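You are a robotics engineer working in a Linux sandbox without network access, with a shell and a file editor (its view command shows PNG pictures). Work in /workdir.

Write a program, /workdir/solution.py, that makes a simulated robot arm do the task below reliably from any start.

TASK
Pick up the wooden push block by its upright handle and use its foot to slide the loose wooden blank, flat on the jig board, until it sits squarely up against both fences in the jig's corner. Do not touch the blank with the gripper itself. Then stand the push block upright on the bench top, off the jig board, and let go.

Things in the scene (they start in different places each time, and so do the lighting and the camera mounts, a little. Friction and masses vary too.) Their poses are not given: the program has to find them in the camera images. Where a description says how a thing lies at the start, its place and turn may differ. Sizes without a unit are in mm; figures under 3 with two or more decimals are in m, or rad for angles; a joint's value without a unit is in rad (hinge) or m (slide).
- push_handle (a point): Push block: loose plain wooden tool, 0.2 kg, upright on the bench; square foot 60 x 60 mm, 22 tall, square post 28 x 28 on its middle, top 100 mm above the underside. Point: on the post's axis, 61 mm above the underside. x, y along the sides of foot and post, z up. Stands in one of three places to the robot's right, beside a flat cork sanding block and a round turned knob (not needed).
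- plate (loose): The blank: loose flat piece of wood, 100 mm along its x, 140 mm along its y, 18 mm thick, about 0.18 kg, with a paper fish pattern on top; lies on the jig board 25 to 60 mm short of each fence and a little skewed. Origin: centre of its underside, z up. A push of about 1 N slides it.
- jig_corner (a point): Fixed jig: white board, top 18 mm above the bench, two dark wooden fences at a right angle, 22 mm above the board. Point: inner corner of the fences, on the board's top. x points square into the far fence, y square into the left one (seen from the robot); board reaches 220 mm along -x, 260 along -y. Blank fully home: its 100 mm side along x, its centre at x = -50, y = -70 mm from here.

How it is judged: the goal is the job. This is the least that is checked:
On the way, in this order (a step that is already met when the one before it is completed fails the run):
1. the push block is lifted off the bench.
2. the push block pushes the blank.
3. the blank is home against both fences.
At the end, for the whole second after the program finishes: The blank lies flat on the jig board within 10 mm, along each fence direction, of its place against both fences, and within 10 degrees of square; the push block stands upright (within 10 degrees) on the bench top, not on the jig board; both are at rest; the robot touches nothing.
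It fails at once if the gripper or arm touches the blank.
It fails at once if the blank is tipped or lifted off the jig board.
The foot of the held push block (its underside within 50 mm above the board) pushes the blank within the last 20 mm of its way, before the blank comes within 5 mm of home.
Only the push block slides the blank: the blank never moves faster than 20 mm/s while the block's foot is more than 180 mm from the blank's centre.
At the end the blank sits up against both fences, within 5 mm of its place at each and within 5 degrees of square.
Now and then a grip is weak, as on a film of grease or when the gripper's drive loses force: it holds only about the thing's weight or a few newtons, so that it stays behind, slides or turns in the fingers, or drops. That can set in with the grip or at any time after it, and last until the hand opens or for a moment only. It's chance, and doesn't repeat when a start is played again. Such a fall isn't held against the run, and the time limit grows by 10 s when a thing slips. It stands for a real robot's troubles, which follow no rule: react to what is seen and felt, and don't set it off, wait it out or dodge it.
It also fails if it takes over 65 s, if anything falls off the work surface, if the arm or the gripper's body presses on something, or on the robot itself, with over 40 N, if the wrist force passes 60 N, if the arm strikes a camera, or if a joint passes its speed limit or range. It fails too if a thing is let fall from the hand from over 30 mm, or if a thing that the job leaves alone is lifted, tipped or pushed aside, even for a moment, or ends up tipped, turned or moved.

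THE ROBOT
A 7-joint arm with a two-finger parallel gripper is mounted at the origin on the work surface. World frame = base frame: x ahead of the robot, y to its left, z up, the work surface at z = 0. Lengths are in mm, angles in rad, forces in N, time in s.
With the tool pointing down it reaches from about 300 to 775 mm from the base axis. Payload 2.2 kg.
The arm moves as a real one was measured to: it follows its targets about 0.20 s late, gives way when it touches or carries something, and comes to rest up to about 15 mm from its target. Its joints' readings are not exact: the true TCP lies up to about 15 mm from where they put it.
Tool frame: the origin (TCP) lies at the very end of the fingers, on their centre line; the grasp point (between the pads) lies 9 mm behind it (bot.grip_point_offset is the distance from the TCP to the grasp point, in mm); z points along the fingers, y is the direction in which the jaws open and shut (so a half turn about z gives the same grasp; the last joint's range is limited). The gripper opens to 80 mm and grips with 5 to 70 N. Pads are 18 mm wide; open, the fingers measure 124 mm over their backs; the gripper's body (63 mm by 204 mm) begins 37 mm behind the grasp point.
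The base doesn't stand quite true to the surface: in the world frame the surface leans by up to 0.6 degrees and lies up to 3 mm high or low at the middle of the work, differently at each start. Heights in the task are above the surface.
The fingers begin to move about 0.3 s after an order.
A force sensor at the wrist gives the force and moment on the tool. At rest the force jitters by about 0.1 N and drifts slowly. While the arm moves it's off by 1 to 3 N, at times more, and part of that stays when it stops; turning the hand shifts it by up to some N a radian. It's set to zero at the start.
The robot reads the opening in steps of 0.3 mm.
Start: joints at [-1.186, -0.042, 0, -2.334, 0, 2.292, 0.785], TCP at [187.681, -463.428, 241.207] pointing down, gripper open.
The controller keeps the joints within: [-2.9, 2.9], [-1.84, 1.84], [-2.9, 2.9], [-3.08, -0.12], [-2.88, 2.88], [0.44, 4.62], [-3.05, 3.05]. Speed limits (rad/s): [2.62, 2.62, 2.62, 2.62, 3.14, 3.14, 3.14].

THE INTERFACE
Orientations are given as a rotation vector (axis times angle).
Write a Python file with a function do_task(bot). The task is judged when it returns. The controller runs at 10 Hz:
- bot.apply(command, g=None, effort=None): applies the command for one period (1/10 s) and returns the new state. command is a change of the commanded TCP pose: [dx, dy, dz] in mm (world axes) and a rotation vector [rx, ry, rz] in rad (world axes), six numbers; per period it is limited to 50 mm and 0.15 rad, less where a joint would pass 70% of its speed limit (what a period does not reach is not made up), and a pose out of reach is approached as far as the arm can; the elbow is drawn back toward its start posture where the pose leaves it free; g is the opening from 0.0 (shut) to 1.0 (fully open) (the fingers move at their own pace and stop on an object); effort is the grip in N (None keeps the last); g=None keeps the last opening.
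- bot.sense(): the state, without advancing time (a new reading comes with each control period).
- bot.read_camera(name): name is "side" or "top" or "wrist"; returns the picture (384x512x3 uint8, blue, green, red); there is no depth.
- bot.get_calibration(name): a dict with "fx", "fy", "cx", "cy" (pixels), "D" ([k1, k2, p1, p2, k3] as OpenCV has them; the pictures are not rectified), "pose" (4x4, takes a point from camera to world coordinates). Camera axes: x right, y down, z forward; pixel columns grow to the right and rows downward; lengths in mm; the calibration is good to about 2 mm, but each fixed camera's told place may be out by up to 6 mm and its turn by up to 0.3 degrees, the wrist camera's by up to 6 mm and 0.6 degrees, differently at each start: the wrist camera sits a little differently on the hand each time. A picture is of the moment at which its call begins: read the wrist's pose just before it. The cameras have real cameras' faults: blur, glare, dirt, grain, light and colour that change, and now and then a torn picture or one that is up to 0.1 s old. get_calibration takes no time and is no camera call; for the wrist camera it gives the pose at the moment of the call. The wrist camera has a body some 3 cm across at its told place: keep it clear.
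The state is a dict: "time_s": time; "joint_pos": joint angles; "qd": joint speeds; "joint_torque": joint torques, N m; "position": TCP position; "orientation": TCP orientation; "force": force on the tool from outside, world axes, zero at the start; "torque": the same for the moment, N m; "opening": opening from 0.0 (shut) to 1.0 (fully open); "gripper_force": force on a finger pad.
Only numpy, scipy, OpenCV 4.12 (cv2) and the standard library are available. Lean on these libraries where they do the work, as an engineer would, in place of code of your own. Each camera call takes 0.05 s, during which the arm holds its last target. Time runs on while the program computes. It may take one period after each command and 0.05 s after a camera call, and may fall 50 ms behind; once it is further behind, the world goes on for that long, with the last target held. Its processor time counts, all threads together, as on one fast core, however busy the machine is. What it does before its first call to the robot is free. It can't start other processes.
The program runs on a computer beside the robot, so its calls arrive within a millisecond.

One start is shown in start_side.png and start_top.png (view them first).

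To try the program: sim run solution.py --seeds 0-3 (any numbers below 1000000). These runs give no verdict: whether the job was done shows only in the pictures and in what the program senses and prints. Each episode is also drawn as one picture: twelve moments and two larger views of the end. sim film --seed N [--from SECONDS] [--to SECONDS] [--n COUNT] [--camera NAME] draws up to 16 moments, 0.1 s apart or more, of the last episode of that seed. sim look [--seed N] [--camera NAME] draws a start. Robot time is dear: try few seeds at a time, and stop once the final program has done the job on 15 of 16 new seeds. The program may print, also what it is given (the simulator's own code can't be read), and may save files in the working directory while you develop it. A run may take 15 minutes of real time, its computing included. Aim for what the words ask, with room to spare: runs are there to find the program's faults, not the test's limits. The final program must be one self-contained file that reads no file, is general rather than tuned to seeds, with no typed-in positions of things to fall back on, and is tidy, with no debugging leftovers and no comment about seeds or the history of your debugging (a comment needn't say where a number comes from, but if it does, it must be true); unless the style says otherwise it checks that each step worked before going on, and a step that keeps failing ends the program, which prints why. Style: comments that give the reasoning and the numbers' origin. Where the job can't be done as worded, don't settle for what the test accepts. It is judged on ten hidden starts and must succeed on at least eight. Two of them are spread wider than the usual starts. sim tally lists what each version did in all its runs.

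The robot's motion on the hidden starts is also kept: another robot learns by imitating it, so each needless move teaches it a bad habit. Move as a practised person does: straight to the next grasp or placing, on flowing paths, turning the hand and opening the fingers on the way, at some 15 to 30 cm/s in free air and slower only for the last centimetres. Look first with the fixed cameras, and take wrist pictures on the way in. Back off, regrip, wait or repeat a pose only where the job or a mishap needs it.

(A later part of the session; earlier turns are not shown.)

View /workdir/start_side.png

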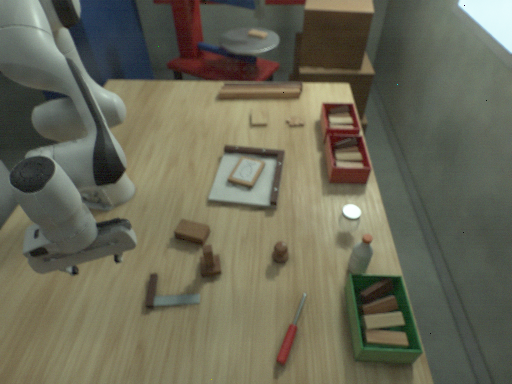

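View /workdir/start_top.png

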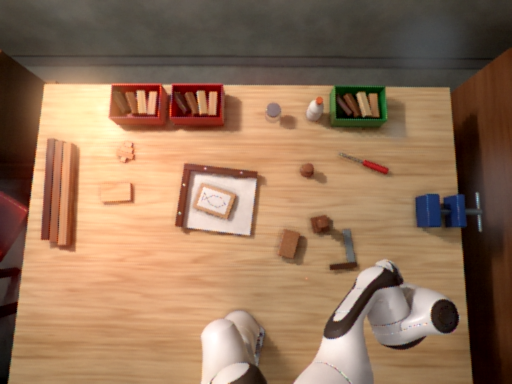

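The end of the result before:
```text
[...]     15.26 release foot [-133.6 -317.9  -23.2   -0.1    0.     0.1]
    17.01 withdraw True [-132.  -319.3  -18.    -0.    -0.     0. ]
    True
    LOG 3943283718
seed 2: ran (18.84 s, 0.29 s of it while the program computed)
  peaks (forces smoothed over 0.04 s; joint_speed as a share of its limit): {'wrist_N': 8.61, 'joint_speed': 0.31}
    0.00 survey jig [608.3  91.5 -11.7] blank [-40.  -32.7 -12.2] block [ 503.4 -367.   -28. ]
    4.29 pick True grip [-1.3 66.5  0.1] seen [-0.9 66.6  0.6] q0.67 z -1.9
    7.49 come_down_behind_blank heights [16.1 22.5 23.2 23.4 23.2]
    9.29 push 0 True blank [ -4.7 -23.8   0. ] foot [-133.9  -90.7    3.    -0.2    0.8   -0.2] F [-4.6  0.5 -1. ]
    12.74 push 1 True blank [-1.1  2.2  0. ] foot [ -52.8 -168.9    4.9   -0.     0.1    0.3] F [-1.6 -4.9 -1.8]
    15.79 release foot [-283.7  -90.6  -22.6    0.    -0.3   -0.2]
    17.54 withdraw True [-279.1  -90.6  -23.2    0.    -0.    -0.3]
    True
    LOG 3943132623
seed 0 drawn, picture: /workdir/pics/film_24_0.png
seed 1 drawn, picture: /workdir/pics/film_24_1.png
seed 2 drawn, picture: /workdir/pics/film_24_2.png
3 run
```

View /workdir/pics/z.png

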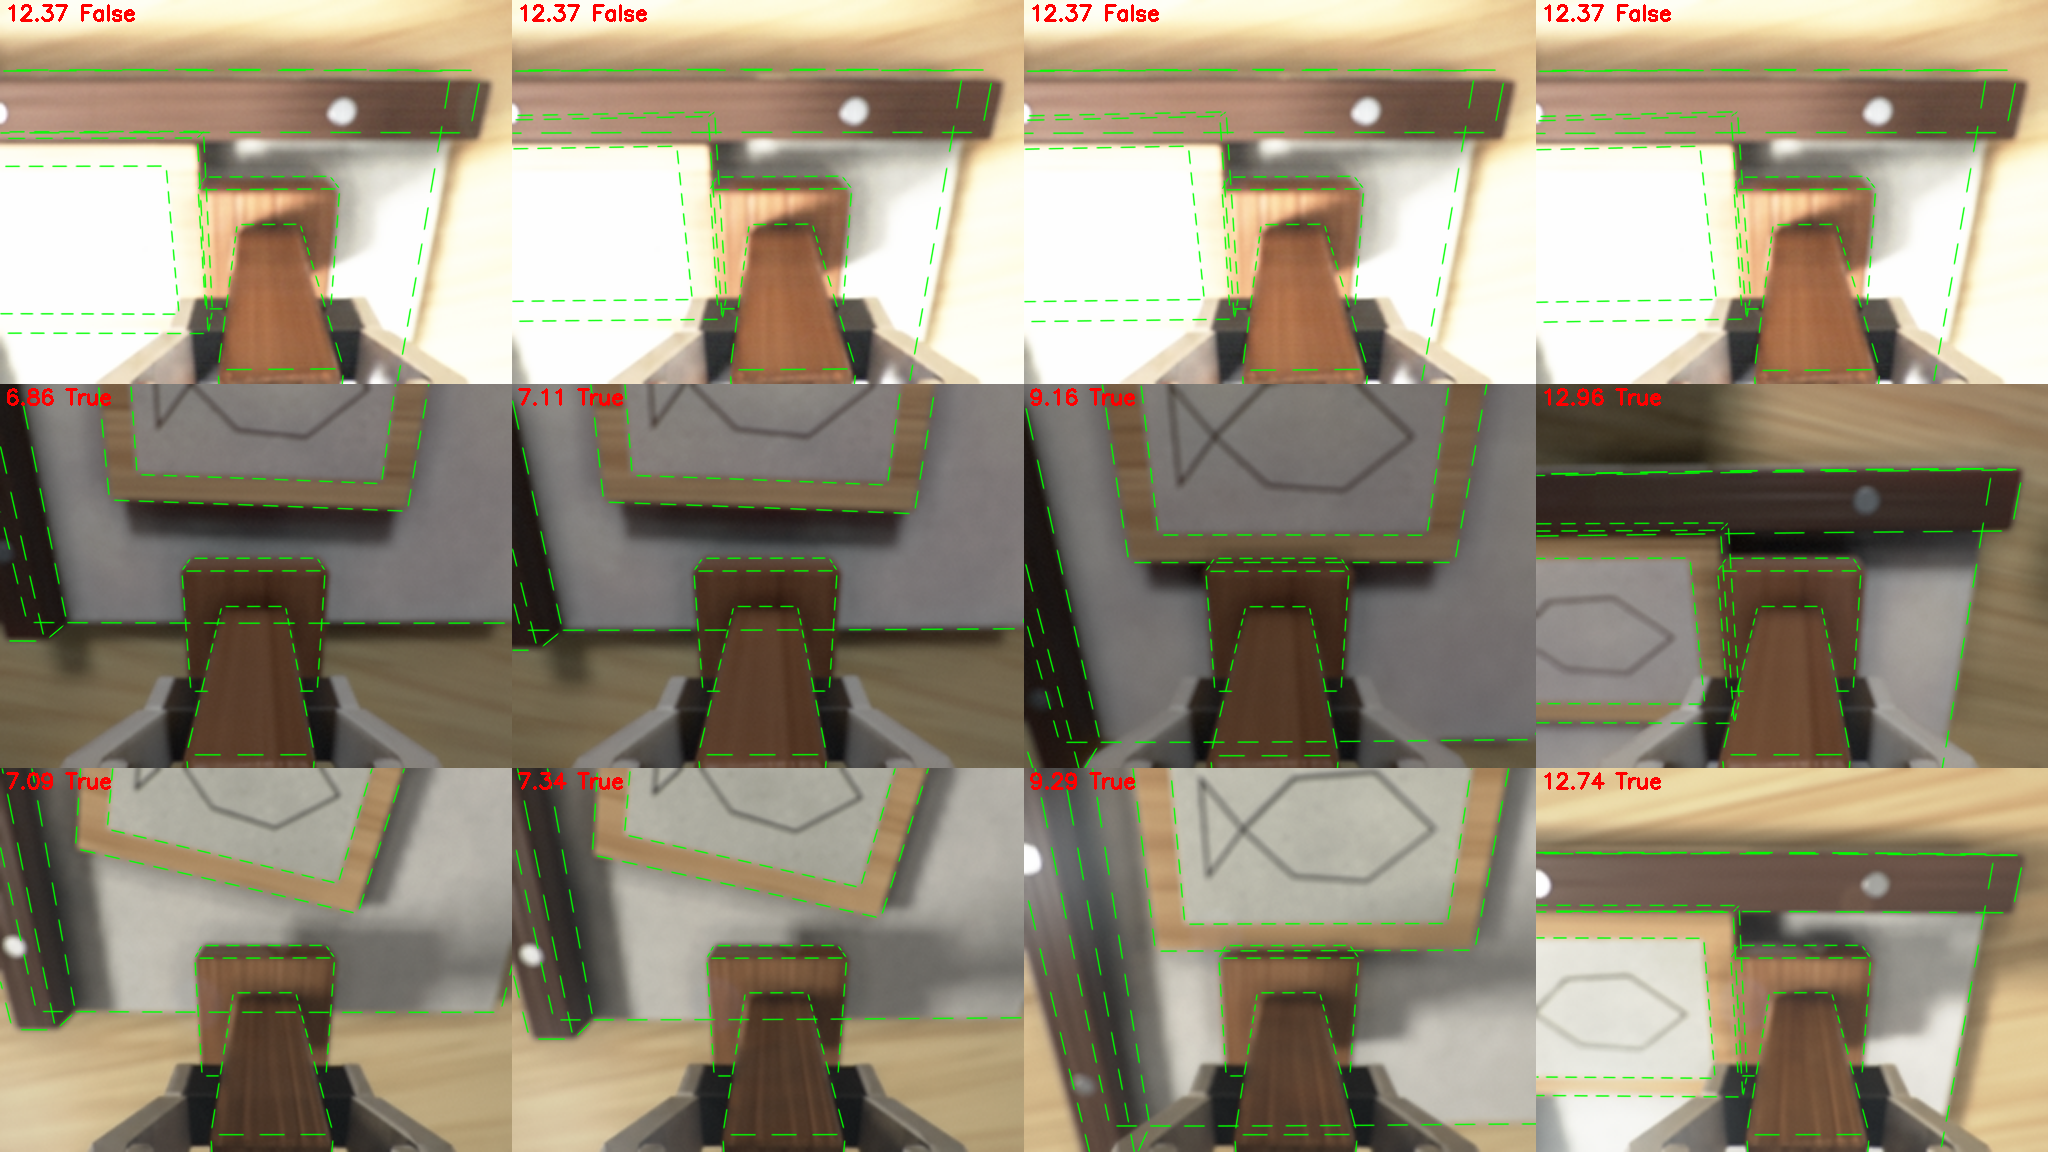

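```bash
cd /workdir; cat > t5.py <<'E'
import pickle,solution as V
from solution import *
np.set_printoptions(precision=1,suppress=True,linewidth=170)
for f in ('3937627207','3943283718','3943132623'):
  L=pickle.load(open('logs/%s.pkl'%f,'rb'))
  for t,r,d,j,b,k in [o for o in L['over'] if o[1]][2:6]:
    v=View.__new__(View);v.__dict__=d
    print(f,'%.1f'%t,np.array([fit([v],p,b,[5,5,8,0,0,.05],screens=[(k,BLOCK)]).T[2,3] for p in (BLANK_PARTS[:1],BLANK_PARTS[1:])]),'cam %.0f'%v.eye[2])
L=pickle.load(open('logs/3271840745.pkl','rb'))
W=[p for p in L['pics'] if p[0]=='wrist']
for fh,ph,ft,pt in ((30,14,22,100),(29.5,13.6,20.5,99),(29.1,13.5,20.5,99),(29,13.3,20.5,99),(29,13.6,20,98.5)):
  B=np.array([[[-fh,-fh,1],[fh,fh,ft]],[[-ph,-ph,ft],[ph,ph,pt]]]);P=[Part(B,BROWN,.06,10,creases=.4)];o=[]
  for n,s,c,p in W[:4]:
    v=View(p,c,.5);H=moved(np.eye(4),np.r_[s['position'],s['orientation']]);v.pose[:3,3]-=H[:3,:3]@[-5.8,.1,.4];v.hand=H;v.hand_shape=hand_shape(60)
    f=fit([v],P,pose(499,-381,-3,-.46),[20,20,8,0,0,.15],level_tries(10,1,.06,.03,8,2),30);o+=[f.T[2,3],f.quality*10]
  print(fh,ph,ft,pt,np.array(o).reshape(-1,2).T)
E
python3 t5.py
```

```text
3937627207 6.5 [28.6 29.7] cam 221
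3937627207 6.7 [24.8 29.1] cam 218
3937627207 7.0 [24.9 28.9] cam 216
3937627207 7.2 [24.4 28.5] cam 206
3943283718 6.4 [17.9 21.4] cam 207
3943283718 6.6 [18.9 22.4] cam 204
3943283718 6.9 [19.  22.4] cam 202
3943283718 7.1 [18.8 22.1] cam 195
3943132623 6.3 [28.2 31.8] cam 236
3943132623 6.6 [22.3 22.4] cam 227
3943132623 6.8 [22.9 24. ] cam 216
3943132623 7.1 [23.3 24.2] cam 212
30 14 22 100 [[-5.4 -4.8 -6.9 -6.6]
 [ 5.9  5.1  5.5  5.4]]
29.5 13.6 20.5 99 [[-2.  -1.7 -3.1 -2.8]
 [ 6.   5.3  5.5  5.3]]
29.1 13.5 20.5 99 [[ 0.1 -0.8 -1.5 -0.2]
 [ 6.1  5.4  5.3  5.7]]
29 13.3 20.5 99 [[ 0.5 -0.1 -0.2  0.4]
 [ 6.1  5.5  5.6  5.8]]
29 13.6 20 98.5 [[ 0.8 -0.3 -1.   0.6]
 [ 5.8  5.5  5.3  5.4]]
```

```bash
cd /workdir; python3 - <<'E'
s=open('solution.py').read()
def rep(a,b):
    global s
    assert s.count(a)==1,(s.count(a),a); s=s.replace(a,b)
rep("np.array([38.0, 56.0])","np.array([38.6, 56.8])")
rep('''# The block's edges are rounded, so its outline lies a little inside its nominal size.
BLOCK = np.array([[[-29.5, -29.5, 1.0], [29.5, 29.5, 20.5]], [[-13.6, -13.6, 20.5], [13.6, 13.6, 99.0]]])''',
'''# The block's edges are rounded, so its outline lies inside its nominal size. These sizes were
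# fitted so that wrist pictures from different heights agree on where it stands.
BLOCK = np.array([[[-29.1, -29.1, 1.0], [29.1, 29.1, 20.5]], [[-13.4, -13.4, 20.5], [13.4, 13.4, 99.0]]])''')
rep('''    return strength / part.contrast, jacobian, np.where(outline, 1.0, part.creases)''',
'''    burnt_out = colour[:, half - 3:half + 4].min((1, 2)) > 258      # says nothing for or against
    return strength / part.contrast, jacobian, np.where(outline, 1.0, part.creases) * ~burnt_out''')
rep("return Fit(T, support, support / total)","return Fit(T, support, support / max(total, 1.0))")
rep('''class Clutter:''','''def find_dropped_block(view, near, floor, jig):
    """The block within 160 mm of `near` in a wrist picture: upright, leaning on something, or on
    its side. `floor` gives the height of what lies under a place."""
    side = span(160, 5)
    places = near + grid(side, side)
    middles = np.c_[places, floor(places) + 35]         # 35: about the block's centre of mass
    uv = view.project(middles)
    brown = view.feature(BROWN)
    score = np.tanh(2 * (sample(brown, uv[None])[0] - np.median(brown)))
    score[~view.holds(uv) | ray_hits(view.eye, middles, jig, FENCES, -1e4)
          | ray_hits(view.eye, middles, view.hand, view.hand_shape, -1e4)] = 0
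    score = cv2.GaussianBlur(score.reshape(len(side), -1), (0, 0), 3.5)
    tops = np.flatnonzero((score == maximum_filter(score, 9)) & (score > 0.1))
    tops = tops[np.argsort(norm(places[tops] - near, axis=1) / 400 - score.flat[tops])[:3]]

    def attempts(tilts, yaws):
        for i in tops:
            for tilt, yaw in grid(tilts, yaws):
                turn = moved(np.eye(4), np.array([0, 0, 0, 0, tilt, 0]))
                guess = pose(*middles[i], yaw) @ turn @ pose(z=-35)
                yield fit([view], BLOCK_PARTS, guess, [25, 25, 15, 0.15, 0.15, 0.15],
                          level_tries(27, 3, rise=12, rise_step=12), 40)

    best = Fit(np.eye(4), 0.0, 0.0)
    for tilts, yaws in (([0], np.arange(0, 1.5, 0.2)), ([0.35, ON_ITS_SIDE], np.arange(0, 6.2, 0.26))):
        best = max([best, *attempts(tilts, yaws)], key=lambda f: f.quality * min(f.support, 15))
        if best.quality > 0.62 and best.support > 15:
            break
    return best


class Clutter:''')
rep('''    def relief(self, weights):''','''    def feature(self, weights):
        return cv2.transform(np.log(cv2.GaussianBlur(self.image, (0, 0), 1.0)), np.float32(weights)[None])

    def relief(self, weights):''')
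rep('''        feature = cv2.transform(np.log(cv2.GaussianBlur(self.image, (0, 0), 1.0)),
                                np.float32(weights)[None])
''','''        feature = self.feature(weights)
''')
rep('''FULL_OPENING = 80.0
''','''FULL_OPENING = 80.0
# Fallen over, the block rests on an edge of its foot and the end of its post.
ON_ITS_SIDE = np.pi / 2 + np.arctan((FOOT_HALF - POST_HALF) / (BLOCK_TALL - FOOT_TALL))
''')
s=s[:s.index('# ------------------------------------------------------------------ the job')]
s+='''# ------------------------------------------------------------------ the job
UP = np.array([0.0, 0.0, 1.0])


class Job:
    """`jig` and `block` (where it last stood) are poses in the world as the arm reads it;
    `blank` is in the jig's frame; `grip` is the held block in the tool frame."""

    def __init__(self, bot):
        self.bot, self.arm = bot, Arm(bot)
        self.arm.watch = self.watch
        self.jig = self.surveyed_jig = self.blank = self.block = self.clutter = None
        self.jig_sights, self.block_sights, self.board_heights = [], [], []
        self.mount_error = np.zeros(3)      # of the wrist camera, in the tool frame
        self.grip = self.grip_seen = None   # the second is the grip as the wrist camera saw it
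        self.guarding = False               # whether a weak grip interrupts the move under way
        self.weak = self.doubts = 0         # readings and pictures in a row that suggest one
        self.on_view = None                 # what to do with wrist pictures taken on the way
        self.next_look = 0.0
        self.axis = self.pushes = 0         # the next push (0: along x, 1: along y); pushes made
        self.home = self.home_seen = False

    # ---- seeing
    def view(self, name):
        calibration = self.bot.get_calibration(name)
        if name != "wrist":
            return View(self.bot.read_camera(name), calibration)
        # Near things are out of focus; at half size their edges are as sharp as the fit expects.
        view = View(self.bot.read_camera(name), calibration, 0.5)
        view.hand, view.hand_shape = self.arm.pose, hand_shape(self.arm.opening)
        view.pose[:3, 3] -= view.hand[:3, :3] @ self.mount_error
        return view

    def survey(self):
        """Find everything in the fixed cameras; look again if a picture fits badly."""
        for _ in range(4):
            views = [self.view("top"), self.view("side")]
            jigs = find_jig(views)
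            jig = median_pose([f.T for f in jigs])
            for view, seen in zip(views, jigs):     # make the two cameras agree at the jig
                view.pose[:3, 3] += jig[:3, 3] - seen.T[:3, 3]
            blank, block = find_blank(views, jig), find_block(views)
            apart = difference(jigs[0].T, jigs[1].T)
            if (norm(apart[:3]) < 30 and abs(apart[5]) < 0.03 and min(f.quality for f in jigs) > 0.25
                    and blank.quality > 0.25 and block.quality > 0.38):
                break
        else:
            raise GiveUp("the fixed cameras don't show the jig, the blank and the push block")
        self.jig = self.surveyed_jig = jig
        self.block, self.blank = block.T, inv(jig) @ blank.T
        self.clutter = Clutter(views[0], jig, block.T)

    def calibrate_wrist(self):
        """The pads' place on the hand is known, so their picture shows where the camera sits."""
        gap = self.arm.opening
        pads = Part(both_fingers([[[-8, 1, -18], [8, 9, -0.5]]], gap), DARK - 1.5 * WARM, 0.1, 3,
                    behind=both_fingers([[[-12, 10, -50], [12, 30, 2]]], gap))
        for _ in range(3):
            view = self.view("wrist")
            hand, view.hand = view.hand, None
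            seen = fit([view], [pads], hand, [4, 4, 4, 0, 0, 0], level_tries(8, 1, rise=8), 14)
            if seen.quality > 0.55:
                self.mount_error = (inv(hand) @ seen.T)[:3, 3]
                return
        print("The pads can't be made out; going on with the wrist camera's told place.")

    def watch(self):
        """After each period: feel the grip, and every few periods take a wrist picture."""
        if self.grip is not None:
            self.feel_grip()
        if (self.guarding or self.on_view) and self.arm.time >= self.next_look:
            self.next_look = self.arm.time + (0.2 if self.on_view else 0.3)
            view = self.view("wrist")
            if self.guarding:
                self.see_grip(view)
            if self.on_view:
                self.on_view(view)

    def see_block(self, view):
        """Correct the loose block's pose. The median of three sights drops a stale picture."""
        if not view.holds(view.project(carry(self.block, [[0, 0, 0], [0, 0, 60]])), 20).all():
            return
        lean = 0.05 if tilt_of(self.block) > 0.05 else 0.0
        seen = fit([view], BLOCK_PARTS, self.block, [20, 20, 8, lean, lean, 0.15],
                   level_tries(24, 2, 0.06, 0.06, 8, 4), 34)
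        if seen.quality > 0.45 and seen.support > 12:
            self.block_sights.append(seen.T)
            self.block = median_pose(self.block_sights[-3:])

    def block_is_certain(self):
        """Two recent sights agree."""
        misses = sorted(norm(T[:3, 3] - self.block[:3, 3]) for T in self.block_sights[-3:])
        return len(misses) > 1 and misses[1] < 4

    def see_work(self, view):
        """On the way in, correct the poses of the jig and the blank. The two are shifted
        together first, so that a fence's shadow can't pass for the fence."""
        blank, held = self.jig @ self.blank, (view.hand @ self.grip, BLOCK)
        if not view.holds(view.project(carry(blank, grid([-45, 45], [-65, 0, 65], [BLANK_THICK])))).any():
            return
        tries = level_tries(21, 3, rise=6, rise_step=3)
        shift = tries[np.argmax(votes([view], JIG_PARTS, self.jig, tries, 30, [held, (blank, BLANK)])
                                + votes([view], BLANK_PARTS, blank, tries, 30, [held, (self.jig, FENCES)]))]
        jig = moved(self.jig, shift)
        seen = fit([view], BLANK_PARTS, moved(blank, shift), [10, 10, 3, 0, 0, 0.1],
                   level_tries(10, 2, 0.09, 0.03), 20, [held, (jig, FENCES)])
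        blank_shows = seen.quality > 0.5 and seen.support > 14
        # The blank's size in the picture gives the board's height, if both its ends show.
        ends = view.project(carry(seen.T, [[-45, -65, BLANK_THICK], [-45, 65, BLANK_THICK]]))
        if blank_shows and view.holds(ends).all():
            self.board_heights.append(seen.T[2, 3])
        height = np.median(self.board_heights[-5:])
        jig = fit([view], JIG_PARTS, at_height(jig, seen.T[2, 3] if blank_shows else height),
                  [3, 3, 0, 0, 0, 0.01], screens=[held, (seen.T, BLANK)])
        if blank_shows:
            self.blank = at_height(inv(jig.T) @ seen.T, 0.0)
        if blank_shows or (jig.quality > 0.5 and jig.support > 8):
            self.jig_sights.append(jig.T)
            self.jig = at_height(median_pose(([self.jig] + self.jig_sights)[-3:]), height)

    def see_pushed_blank(self):
        """Measure the blank against the jig in one wrist picture; False if it doesn't show."""
        for _ in range(2):
            view = self.view("wrist")
            held = (view.hand @ self.grip, BLOCK)
            blank = fit([view], BLANK_PARTS, self.jig @ self.blank, [12, 12, 0, 0, 0, 0.1],
                        level_tries(20, 2, 0.12, 0.03), 32, [held])
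            if blank.quality > 0.45 and blank.support > 8:
                jig = fit([view], JIG_PARTS, self.jig, [3, 3, 0, 0, 0, 0.01], level_tries(5, 1), 9,
                          [held, (blank.T, BLANK)])
                self.jig, self.blank = jig.T, inv(jig.T) @ blank.T
                return True
        return False

    def side_view_denies_home(self):
        """With the arm out of the way: does the side camera clearly show the blank off home?"""
        view = self.view("side")
        jig = fit([view], JIG_PARTS, self.surveyed_jig, [15, 15, 0, 0, 0, 0.02], level_tries(16, 2), 25)
        blank = find_blank([view], jig.T)
        if jig.quality < 0.4 or blank.quality < 0.45:
            print("The blank was felt to stop at both fences, but no camera shows it clearly.")
            return False
        self.blank = inv(jig.T) @ blank.T
        self.axis = int(self.gaps().argmax())
        return self.gaps().max() > 5 or abs(yaw_of(self.blank)) > 0.07

    def gaps(self):
        """How far the blank's centre is from home, along the jig's x and y."""
        return -BLANK_HALF - self.blank[:2, 3]

    # ---- watching the grip
    def holding(self):
        return abs(self.arm.opening - 2 * POST_HALF) < 6

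    def feel_grip(self):
        if not self.holding():
            raise Slipped("the block has left the fingers")
        self.weak = self.weak + 1 if self.arm.state["gripper_force"] < 0.6 * GRIP_FORCE else 0
        if self.guarding and self.weak > 1:
            raise Slipped("the fingers have lost their force")

    def fit_in_hand(self, view, grip, slide=0.0, swing=0.0, search=False):
        """Between two flat pads the block slides along its post or swings about the line through
        the pads. Fit those two, starting from the given grip so changed."""
        pads = pose(z=-self.bot.grip_point_offset)
        swung = moved(pads, np.array([0, 0, 0, 0, swing, 0.0])) @ inv(pads)
        T = view.hand @ swung @ grip @ pose(z=-slide)
        axis, lever = view.hand[:3, 1], T[:3, 3] - (view.hand @ pads)[:3, 3]
        ways = np.array([np.r_[T[:3, 2], 0, 0, 0], np.r_[np.cross(axis, lever), axis]])
        spread = np.r_[ways * [[6], [0.1]], np.diag([0.7, 0.7, 0.7, 0.005, 0.005, 0.005])]
        tries = grid(span(8, 1), span(0.12, 0.015)) @ ways if search else None
        seen = fit([view], BLOCK_PARTS, T, spread, tries, 16)
        return seen._replace(T=inv(view.hand) @ seen.T)

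    def find_in_hand(self, view):
        """The grip as it looks now: about as before, unless another fits clearly better."""
        seen = self.fit_in_hand(view, self.grip_seen.T)
        if seen.quality > 0.75 * self.grip_seen.quality:
            return seen
        other = max((self.fit_in_hand(view, self.grip_seen.T, slide, swing, True)
                     for slide in (0, 14, 28) for swing in (-0.4, -0.2, 0, 0.2)),
                    key=lambda f: f.support * f.quality)
        return other if other.support * other.quality > 1.5 * seen.support * seen.quality else seen

    def see_grip(self, view):
        """A slip is a foot that two pictures in a row show over 8 mm from where it was in the
        hand. A sound grip gives up to about 5 under a push (measured)."""
        moved_by = norm((self.find_in_hand(view).T - self.grip_seen.T)[:3, 3])
        self.doubts = self.doubts + 1 if moved_by > 8 else 0
        if self.doubts > 1:
            raise Slipped("the block has moved in the fingers")
        if self.doubts:
            self.next_look = 0.0

    def follow_grip(self, view):
        seen = self.find_in_hand(view)
        if seen.quality > 0.5:
            self.grip, self.grip_seen = seen.T, seen

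    # ---- where there is room
    def room(self, places):
        """Distance to the clutter, whose map is in the fixed cameras' frame."""
        return self.clutter.room(places + (self.surveyed_jig - self.jig)[:2, 3])

    def jig_floor(self, places, half=0.0):
        """Height of the bench, or of the jig's tallest part within `half` of each place."""
        board = self.jig[2, 3]
        height = np.where(outside(places, self.jig, BOARD) < half, board, board - BOARD_TOP)
        height[outside(places, self.jig @ self.blank, BLANK) < half] = board + BLANK_THICK
        height[outside(places, self.jig, FENCES) < half] = board + FENCE_TALL
        return height

    def floor(self, places, half):
        """Height of the tallest thing under a foot that reaches `half` along the jig's axes.
        Its corners reach 42, and the clutter is given 10 more."""
        tall = self.jig[2, 3] - BOARD_TOP + CLUTTER_TALL
        return np.where(self.room(places) < 52, tall, self.jig_floor(places, half))

    def standing_place(self):
        """The nearest place with room for the block to stand square to the jig: on the bench, or
        for a regrip also on the board. A way there over the clutter counts as longer."""
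        local = grid(np.arange(-420, -30, 10.0), np.arange(-460, 60, 10.0))
        places = carry(self.jig, np.c_[local, np.zeros(len(local))])[:, :2]
        edge, start = outside(places, self.jig, BOARD), self.held()[:2, 3]
        free = (self.floor(places, FOOT_HALF + 10) <= self.jig[2, 3]) & in_reach(places, -25)
        on_bench = (edge > FOOT_HALF + 22) & (self.room(places) > 68)
        on_board = (edge < -FOOT_HALF + 6) & (not self.home)
        ok = np.flatnonzero(free & (on_bench | on_board))
        if not len(ok):
            raise GiveUp("there is no free place to stand the push block")
        ways = start + np.linspace(0, 1, 12)[:, None, None] * (places[ok] - start)
        best = ok[np.argmin(norm(places[ok] - start, axis=1) + 150 * (self.room(ways).min(0) < 52))]
        return self.jig @ pose(*local[best], -BOARD_TOP if on_bench[best] else 0.0)

    # ---- moving the block
    def held(self):
        """The block's pose when the hand gets to its lead pose."""
        return self.arm.here()() @ self.grip

    def foot(self):
        """The held block's pose as it is now, in the jig's frame."""
        return inv(self.jig) @ self.arm.pose @ self.grip

    def holding_at(self, block):
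        """The goal for the hand that puts the held block at block()."""
        return lambda: block() @ inv(self.grip)

    def on_board(self, place, height=SKIM):
        """The goal for the hand that holds the foot square to the jig, at place() in its frame."""
        return self.holding_at(lambda: self.jig @ pose(*place(), height))

    def travel(self, goal):
        """Carry the block to goal() or above it, no higher than the things on the way need."""
        start, end = self.held(), goal()
        line = np.linspace(start[:2, 3], end[:2, 3], 25)
        skew = yaw_of(start) - yaw_of(self.jig)
        floor = self.floor(line, FOOT_HALF * (abs(np.cos(skew)) + abs(np.sin(skew))) + 6)
        # Rounded corners and the arm's sag take up to 15 of the 24 allowed over a thing. A foot
        # that is already skimming the board, with nothing higher ahead, stays as it is.
        skimming = floor.max() <= self.jig[2, 3] < start[2, 3] - SKIM / 2
        height = floor + (SKIM if skimming else 24)
        top, last = height.max(), np.flatnonzero(height == height.max())[-1]
        if top > start[2, 3] + 3:
            self.arm.move(self.holding_at(lambda: at_height(start, top)), 0.8 * FAST)
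        if top > end[2, 3] + 3 and last < len(line) - 2:
            over = moved(start, difference(end, start) * (last + 1) / (len(line) - 1))
            self.arm.move(self.holding_at(lambda: at_height(over, top)), FAST)
            top = height[last + 1:].max()
        self.arm.move(self.holding_at(lambda: at_height(goal(), max(top, goal()[2, 3]))), FAST)

    def pick(self):
        """Take the block by its post; False if it isn't there to be had."""
        arm = self.arm
        # Of the four ways to grip a square post, the one that needs the least turning in all.
        between = (yaw_of(arm.pose) + yaw_of(self.jig)) / 2
        self.block = max((self.block @ pose(yaw=k * np.pi / 2) for k in range(4)),
                         key=lambda T: np.cos(yaw_of(T) - between))

        def above(height):
            return lambda: self.block @ pose(z=height) @ DOWN

        arm.gap, self.block_sights, self.on_view = OPEN, [], self.see_block
        waiting = arm.here()
        if norm(arm.off(self.block)[:2]) > 12 or arm.off(self.block)[2] > BLOCK_TALL:
            waiting = above(BLOCK_TALL + 18)
            arm.move(above(min(max(arm.off(self.block)[2], BLOCK_TALL + 18), BLOCK_TALL + 65)), FAST)
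            arm.move(waiting, NEAR)
        # The fingers go down beside the post only once the wrist camera has it.
        if not arm.stay(waiting, self.block_is_certain, 2.0):
            return False
        arm.move(above(GRIP_HEIGHT), 90)
        # They start 0.3 s late, so they get their order while the hand is still settling.
        arm.stay(above(GRIP_HEIGHT), lambda: norm((arm.off(self.block) - GRIP_HEIGHT * UP) / [4, 4, 14]) < 1, 1.5)
        arm.gap, self.on_view = 0.0, None
        arm.stay(above(GRIP_HEIGHT), lambda: arm.opening < 2 * POST_HALF + 1.5, 1.2)
        arm.stay(above(GRIP_HEIGHT), lambda: arm.state["gripper_force"] > 0.8 * GRIP_FORCE, 0.25)
        if not self.holding():
            return False

        # The pads centre the post and square it up; the rest stays as it stood.
        self.grip = moved(DOWN, difference(inv(arm.pose) @ self.block, DOWN) * [1, 0, 1, 0, 1, 0])
        self.grip_seen = self.fit_in_hand(self.view("wrist"), self.grip, search=True)
        if not self.board_heights:      # the bench under the block is a first guess for the board
            self.board_heights.append(self.block[2, 3] + BOARD_TOP)
            self.jig = at_height(self.jig, self.board_heights[0])
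        self.weak = self.doubts = 0
        self.guarding, self.next_look = True, arm.time + 0.3
        return True

    def behind_blank(self):
        """Where the foot's centre starts the next push, in the jig's frame."""
        axis, skew = self.axis, abs(yaw_of(self.blank))
        start = self.blank[:2, 3].copy()
        start[axis] -= BLANK_HALF[axis] / np.cos(skew) + FOOT_HALF * (1 + np.tan(skew)) + STANDOFF
        start[1 - axis] = min(start[1 - axis], -FOOT_HALF - 26)     # well clear of the other fence
        return start

    def come_down_behind_blank(self):
        """Bring the foot in from afar, with wrist pictures on the way."""
        arm, sights, height = self.arm, len(self.jig_sights), BLANK_THICK + 18
        over, low = self.on_board(self.behind_blank, height), self.on_board(self.behind_blank)
        self.on_view = self.see_work
        self.travel(lambda: over() @ self.grip)
        arm.move(over, NEAR)
        if not arm.stay(over, lambda: len(self.jig_sights) > sights + 1, 2.0):
            raise GiveUp("the wrist camera shows neither the blank nor the jig where they should be")
        # The hand trails the lead: it must be past the blank's edge before the foot is that low.
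        arm.stay(over, lambda: norm(arm.off(over())[:2]) < 45, 1.0)
        arm.move(low, 90)
        arm.stay(low, lambda: self.foot()[2, 3] < BLANK_THICK + 4, 1.0)
        self.on_view = None

    def go_round_blank(self):
        """From the end of one push, round the blank's free corner to the start of the other."""
        arm, axis = self.arm, self.axis
        clear = carry(self.blank, grid([-1, 1], [-1, 1], [0]) * [*BLANK_HALF, 0]).min(0)[:2] - FOOT_HALF
        # Wide on the robot's side, where the bench is bare; other things may stand on the right.
        corner = clear - [26, 17]
        backed = self.foot()[:2, 3]
        backed[1 - axis] = corner[1 - axis]
        arm.move(self.on_board(lambda: backed), NEAR)
        arm.move(self.on_board(lambda: corner), 170)
        # The hand would cut the corner: turn in only once it is nearly past.
        arm.stay(self.on_board(lambda: corner), lambda: self.foot()[axis, 3] < clear[axis] + 4, 1.5)
        arm.move(self.on_board(self.behind_blank), 150)

    def push(self):
        """Push the blank toward one fence; True if it was felt to stop. The foot's flat face
        squares it on the way. The foot also drifts toward the other fence, at an angle that
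        friction can drag: that shortens the second push, and in it holds the blank to the first
        fence."""
        arm, axis, other = self.arm, self.axis, 1 - self.axis
        start, ahead, step = self.behind_blank(), self.jig[:3, axis], np.eye(2)[axis]
        end = start.copy()
        end[axis] = -2 * BLANK_HALF[axis] - FOOT_HALF
        end[other] += np.clip(0.2 * (end - start)[axis], 0, max(self.gaps()[other] - 20, 6))
        stopped = (arm.move(self.on_board(lambda: end - 10 * step), PUSHING, ahead, 2 * STOP_FORCE)
                   # The arm gives about 2 mm per N (measured), so the target has to pass the end.
                   or arm.move(self.on_board(lambda: end + 35 * step), FEELING, ahead, STOP_FORCE))
        self.blank = pose(*np.minimum(self.foot()[:2, 3] + step * (FOOT_HALF + BLANK_HALF[axis]), -BLANK_HALF))
        return stopped

    def push_home(self):
        """Push along x, then along y; more only if the blank is then short or askew."""
        self.come_down_behind_blank()
        while True:
            first_fence = self.gaps()[1 - self.axis] < 8
            stopped = self.push()
            self.pushes += 1
            self.home_seen = self.see_pushed_blank()
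            # Along the push, the felt stop is the finer measure: the picture need only bear it
            # out. Across it the picture shows blank and fence side by side.
            along, across = self.gaps()[[self.axis, 1 - self.axis]]
            self.home = (stopped and along < 7 and abs(yaw_of(self.blank)) < SQUARE_WITHIN
                         and (across < HOME_WITHIN if self.home_seen else first_fence))
            if self.home:
                return
            if self.pushes >= 7:
                raise GiveUp("the blank won't go home; it stays %.0f and %.0f mm short" % tuple(self.gaps()))
            self.axis = 1 - self.axis
            self.go_round_blank()

    def back_off(self):
        """Draw a low foot straight back from the blank, so that its next move can't drag it."""
        foot = inv(self.jig) @ self.held()
        away = carry(inv(self.blank), self.foot()[:3, 3])[:2]
        gaps = np.abs(away) - BLANK_HALF - FOOT_HALF
        axis = np.argmax(gaps)
        if foot[2, 3] < BLANK_THICK + 4 and gaps[axis] < STANDOFF:
            place = self.foot()[:2, 3] + self.blank[:2, axis] * np.sign(away[axis]) * 22
            self.arm.move(self.on_board(lambda: place, max(foot[2, 3], SKIM)), NEAR)

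    def put_down(self, place):
        """Stand the block at the place, feeling for the surface, and open the fingers."""
        arm = self.arm

        def over(height):
            return self.holding_at(lambda: place @ pose(z=height))

        if norm((self.held() - place)[:2, 3]) > 6:
            self.travel(lambda: place @ pose(z=12))
            arm.stay(arm.here(), lambda: norm(arm.off(over(0)())[:2]) < 25, 1.0)
        arm.move(over(min(6, self.held()[2, 3] - place[2, 3])), NEAR)
        arm.stay(arm.here(), lambda: arm.off(over(0)())[2] > -30, 1.0)
        self.guarding, self.on_view = False, None   # the landing may shift a weakly held block
        landed = arm.move(over(-28), FEELING, -UP, TOUCH_FORCE)
        # A weak grip passes on too little force; then it must be low enough by the picture.
        if not landed and (arm.pose @ self.grip)[2, 3] > place[2, 3] + 5:
            raise GiveUp("the push block can't be lowered onto the surface")
        self.block = pose(*(arm.pose @ self.grip)[:2, 3], place[2, 3], yaw_of(arm.pose))
        self.let_go()

    def let_go(self):
        self.grip, self.guarding, self.on_view, self.arm.gap = None, False, None, OPEN
        if not self.arm.stay(self.arm.here(), lambda: self.arm.opening > OPEN - 18, 2.0, UP):
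            raise GiveUp("the fingers won't open")

    def withdraw(self):
        """Rise clear of the post; True if the block is then seen standing."""
        arm = self.arm
        clear = at_height(arm.here()(), self.block[2, 3] + BLOCK_TALL + 35)
        self.block_sights, self.on_view = [], self.see_block
        arm.move(lambda: clear, 170)
        arm.stay(lambda: clear, lambda: self.block_is_certain() and norm(arm.off(clear)) < 8, 2.0)
        self.on_view = None
        return self.block_is_certain()

    def block_is_put_away(self):
        return (tilt_of(self.block) < 0.1 and self.block[2, 3] < self.jig[2, 3] - BOARD_TOP / 2
                and outside(self.block[None, :2, 3], self.jig, BOARD)[0] > FOOT_HALF)

    # ---- mishaps
    def look_for_block(self, near):
        """Open the hand, rise to where the wrist camera sees the block whole, and find it."""
        arm = self.arm
        self.grip, self.guarding, self.on_view, arm.gap = None, False, None, OPEN
        bench = self.jig[2, 3] - BOARD_TOP
        arm.move(lambda T=arm.here()(): at_height(T, max(T[2, 3], bench + BLOCK_TALL + 50)), NEAR)
        for height in (190, 250):
            lookout = pose(*near, bench + height, yaw_of(arm.pose)) @ DOWN
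            arm.move(lambda: lookout, FAST)
            arm.stay(lambda: lookout, lambda: norm(arm.off(lookout)) < 6, 1.5)
            for _ in range(2):
                seen = find_dropped_block(self.view("wrist"), near, self.jig_floor, self.jig)
                if seen.quality > 0.5 and seen.support > 12:
                    self.block = seen.T if tilt_of(seen.T) > 0.1 else pose(*seen.T[:3, 3], yaw_of(seen.T))
                    return
        raise GiveUp("the push block is lost from sight")

    def recover(self):
        """After a slip: stand the block down if it is still in the fingers, else find it."""
        arm = self.arm
        self.guarding, self.on_view = False, None
        try:
            self.feel_grip()
            self.follow_grip(self.view("wrist"))
            self.on_view = self.follow_grip
            if norm((arm.pose @ self.grip - self.block)[:2, 3]) < 12 and tilt_of(self.block) < 0.1:
                self.put_down(self.block)       # still over the place it was taken from
            else:
                self.back_off()
                self.put_down(self.standing_place())
        except Slipped:
            self.look_for_block(arm.pose[:2, 3])

    def run(self):
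        self.survey()
        self.calibrate_wrist()
        for _ in range(6):
            if tilt_of(self.block) > 0.75:
                raise GiveUp("the push block lies on its side")
            if not self.pick():
                print("The push block wasn't where it was reached for.")
                self.look_for_block(self.block[:2, 3])
                continue
            try:
                if not self.home:
                    self.push_home()
                    self.back_off()
                self.put_down(self.standing_place())
            except Slipped as slip:
                print("At %.1f s %s." % (self.arm.time, slip))
                self.recover()
            if self.home:
                if not self.withdraw():
                    self.look_for_block(self.block[:2, 3])
                self.home = self.home_seen or not self.side_view_denies_home()
                if self.home and self.block_is_put_away():
                    return
        raise GiveUp("six grasps weren't enough to finish")


def do_task(bot):
    try:
        Job(bot).run()
    except GiveUp as reason:
        print("Giving up:", reason)
'''
open('solution.py','w').write(s)
t=open('trace.py').read()
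t=t.replace("'%s %s bl %s foot %s'%(r,_dd(s.jig_sights[-1])[[0,1,2,5]] if r else ''","'%s %s bl %s foot %s'%(len(s.jig_sights),_dd(s.jig_sights[-1])[[0,1,2,5]] if s.jig_sights else ''")
t=t.replace("_wrap('push',lambda s,r,a:'%d %s blank %s foot %s F %s'%(a[0],r,","_wrap('push',lambda s,r,a:'%d %s blank %s foot %s F %s'%(s.axis,r,")
t=t.replace("if name in('feel_grip','see_grip'): print('%.2f SLIP %s'%(self.arm.time,e))","pass")
t=t[:t.index('OVER=[]')]+'''OVER=[]
_wrap('see_pushed_blank',lambda s,r,a:'%s %s'%(r,_bl(s)))
_wrap('side_view_denies_home',lambda s,r,a:'%s %s'%(r,_bl(s)))
_wrap('look_for_block',lambda s,r,a:'%s tilt %.0f'%(_dd(inv(s.jig)@s.block),57.3*tilt_of(s.block)))
_v=Job.view
def _vv(s,n):
    s._last=_v(s,n);return s._last
Job.view=_vv
def _ov(name):
    f=getattr(Job,name)
    def g(s,*a):
        r=f(s,*a);v=s._last
        OVER.append((s.arm.time,name[:10],dict(v.__dict__),s.jig,s.jig@s.blank,s.block if s.grip is None else v.hand@s.grip));return r
    setattr(Job,name,g)
for n in('come_down_behind_blank','see_pushed_blank','look_for_block','withdraw'):_ov(n)
'''
open('trace.py','w').write(t)
E
sh go.sh 3-8 | tee out.txt; python3 ov.py 4 $(grep LOG out.txt | awk '{print $2}')
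```

View /workdir/pics/z.png

```text
seed 3: ran (19.17 s, 0.37 s of it while the program computed)
  peaks (forces smoothed over 0.04 s; joint_speed as a share of its limit): {'wrist_N': 12.05, 'joint_speed': 0.37}
    0.00 survey jig [644.5 236.8   2.5] blank [-57.4 -43.5  -9.9] block [ 477.2 -314.7    3.5]
    4.37 pick True grip [-0.2 67.1  0.3] seen [ 0.5 65.9  1.1] q0.72 z -2.2
    7.47 come_down_behind_blank heights [15.8 20.5 19.9 20. ]
    9.47 push 0 True blank [ -2.3 -30.1   0. ] foot [-132.3 -100.1    3.4   -0.7    0.7   -0.1] F [-5.4 -0.8 -0.9]
    9.47 see_pushed_blank True [ -2.9 -37.3  -0.8]
    13.17 push 1 True blank [-1.6 -2.9  0. ] foot [ -51.6 -172.9    5.4   -0.1    0.2   -0. ] F [-1.2 -4.6 -2.1]
    13.17 see_pushed_blank True [-1.9  0.  -0.3]
    15.97 release foot [-281.6 -188.7  -22.4    0.2   -0.5   -0. ]
    17.82 withdraw True [-279.4 -190.2  -19.1   -0.    -0.    -0.4]
    LOG 4214191734
seed 4: ran (18.46 s, 0.41 s of it while the program computed)
  peaks (forces smoothed over 0.04 s; joint_speed as a share of its limit): {'wrist_N': 7.82, 'joint_speed': 0.36}
    0.00 survey jig [670.9 125.4 -12.3] blank [-39.4 -45.5  -9. ] block [ 510.4 -434.9   -2.5]
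    4.01 pick True grip [-0.8 66.5  0.6] seen [ 1.2 67.2  2.4] q0.74 z 8.3
    7.51 come_down_behind_blank heights [26.3 24.2 24.9 24.1 24.3]
    9.26 push 0 True blank [ -2.7 -35.8   0. ] foot [-132.7 -105.8    3.7   -0.6    0.8   -0.5] F [-4.7  0.8  0.1]
    9.26 see_pushed_blank True [ -2.  -43.1  -0.5]
    13.21 push 1 True blank [-1.7 -3.3  0. ] foot [ -51.7 -173.3    5.3   -0.1    0.4   -0.3] F [-1.5 -5.3 -1.2]
    13.21 see_pushed_blank True [-1.4 -0.  -0.5]
    15.51 release foot [-282.  -188.2  -13.9    0.3    0.1   -0.3]
    17.11 withdraw True [-278.5 -188.6  -17.4   -0.    -0.     0.2]
    LOG 4215607440
seed 5: ran (23.42 s, 0.33 s of it while the program computed)
  peaks (forces smoothed over 0.04 s; joint_speed as a share of its limit): {'wrist_N': 6.7, 'joint_speed': 0.37}
    0.00 survey jig [613.4 280.2  -6.3] blank [-57.9 -45.8 -13.1] block [ 460.1 -304.5  -18.1]
    4.17 pick True grip [-1.  66.7  0.1] seen [-1.7 67.  -0.1] q0.59 z 1.1
    7.67 come_down_behind_blank heights [19.1 25.5 24.6 24. ]
    10.12 push 0 True blank [  0.  -33.2   0. ] foot [-117.  -103.2    5.    -1.     0.3    0.6] F [-5.1  0.4 -0.4]
    10.12 see_pushed_blank True [ -1.4 -43.   -0.7]
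    At 11.5 s the block has moved in the fingers.
    11.68 release foot [-177.5 -215.6  -30.5   -0.2   14.3   -0.2]
    14.62 pick True grip [-0.8 66.9  0. ] seen [-0.1 64.6  0.7] q0.74 z 20.7
    16.12 come_down_behind_blank heights [19.1 25.5 24.6 24. ]
    17.88 push 1 True blank [0. 0. 0.] foot [ -48.6 -168.3    4.9    0.4   -0.3   -0.2] F [-1.  -5.9 -1.4]
    17.88 see_pushed_blank True [-0.2 -1.8  0.3]
    20.23 release foot [-102.9 -319.7  -22.4    0.1   -0.3    0.1]
    22.07 withdraw True [-100.8 -321.2  -19.9   -0.     0.     0.3]
    LOG 4229044628
seed 6: ran (20.87 s, 0.37 s of it while the program computed)
  peaks (forces smoothed over 0.04 s; joint_speed as a share of its limit): {'wrist_N': 6.83, 'joint_speed': 0.25}
    0.00 survey jig [640.7 283.1  -3.4] blank [-26.2 -35.9  -4.6] block [ 437.8 -285.3   28.8]
    3.67 pick True grip [-2.  67.  -0.1] seen [-3.6 64.8 -0.9] q0.65 z 5.7
    7.02 come_down_behind_blank heights [23.7 26.3 24.2 23.5 23.2]
    8.82 push 0 True blank [  0.  -32.3   0. ] foot [-116.6 -102.3    5.1   -1.     0.1    0.1] F [-5.  -0.  -0.2]
    8.82 see_pushed_blank True [ -0.5 -35.2  -0.2]
    At 9.9 s the block has moved in the fingers.
    10.87 release foot [-167.8 -157.8    2.2    0.7    2.7    0.8]
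    13.22 pick True grip [ 1.4 67.1  0.6] seen [ 4.9 68.5  3.3] q0.74 z 25.3
    14.72 come_down_behind_blank heights [23.7 26.3 24.2 23.5 23.2]
    16.02 push 1 True blank [0. 0. 0.] foot [ -49.8 -169.7    5.7    0.2    0.1    0.5] F [-1.9 -4.7 -0.6]
    16.02 see_pushed_blank False [0. 0. 0.]
    17.97 release foot [ -49.9 -316.9  -16.9   -0.1   -0.1   -0.1]
    19.47 withdraw True [ -48.5 -317.3  -18.7   -0.    -0.     1.5]
    The blank was felt to stop at both fences, but no camera shows it clearly.
    19.47 side_view_denies_home False [0. 0. 0.]
    LOG 4225875510
seed 7: ran (17.4 s, 0.4 s of it while the program computed)
  peaks (forces smoothed over 0.04 s; joint_speed as a share of its limit): {'wrist_N': 8.15, 'joint_speed': 0.22}
    0.00 survey jig [604.  184.4  -7.6] blank [-50.1 -28.6   9.4] block [ 413.5 -374.3  -25. ]
    3.65 pick True grip [-1.9 66.   0.1] seen [-1.8 65.4  0.3] q0.62 z -0.1
    7.00 come_down_behind_blank heights [17.9 24.6 24.2 24.2]
    8.90 push 0 True blank [ -2.  -19.4   0. ] foot [-132.   -89.4    3.    -0.5    0.8   -0.6] F [-5.5  0.6 -0.8]
    8.90 see_pushed_blank True [ -1.2 -29.3  -0.7]
    12.35 push 1 True blank [-2.8 -7.3  0. ] foot [ -52.8 -177.3    4.8   -0.     0.2    0.4] F [-1.7 -4.2 -1.7]
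    12.35 see_pushed_blank True [-2.3 -1.5  0.5]
    14.45 release foot [ -71.  -317.8  -21.7   -0.    -0.2    0.1]
    16.05 withdraw True [ -69.3 -320.1  -20.    -0.     0.    -0.6]
    LOG 4242422290
seed 8: ran (21.17 s, 0.47 s of it while the program computed)
  peaks (forces smoothed over 0.04 s; joint_speed as a share of its limit): {'wrist_N': 8.37, 'joint_speed': 0.18}
    0.00 survey jig [582.3 211.5   8.2] blank [-29.6 -45.   -3.4] block [ 485.7 -170.8  -13.6]
    4.33 pick True grip [-1.8 67.1  0. ] seen [ 6.5 66.6  6.4] q0.47 z 1.1
    6.72 come_down_behind_blank heights [19.1 19.3 20.7 20.6]
    8.38 push 0 True blank [ -1.5 -38.6   0. ] foot [-131.5 -108.6    3.5   -0.2    0.9    0.1] F [-4.  -0.8 -0.9]
    8.38 see_pushed_blank True [ -1.6 -45.3  -0.2]
    At 9.4 s the block has moved in the fingers.
    11.38 release foot [-148.8 -219.5    1.7    0.1   -0.6   -0. ]
    13.07 pick True grip [-3.2 59.9  0.3] seen [-3.1 59.2  0.7] q0.80 z 19.6
    14.57 come_down_behind_blank heights [19.1 19.3 20.7 20.6]
    16.07 push 1 True blank [0. 0. 0.] foot [ -47.3 -166.9    6.2    0.1    0.    -0. ] F [ 1.5 -5.3 -1.2]
    16.07 see_pushed_blank True [-1.8  1.4  0.1]
    17.73 release foot [ -62.7 -316.1  -14.5   -0.2    0.3   -0.6]
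    19.82 withdraw True [ -58.5 -320.   -17.3   -0.    -0.    -1.2]
    LOG 4248144642
seed 3 drawn, picture: /workdir/pics/film_30_3.png
seed 4 drawn, picture: /workdir/pics/film_30_4.png
seed 5 drawn, picture: /workdir/pics/film_30_5.png
seed 6 drawn, picture: /workdir/pics/film_30_6.png
seed 7 drawn, picture: /workdir/pics/film_30_7.png
seed 8 drawn, picture: /workdir/pics/film_30_8.png
6 run
```

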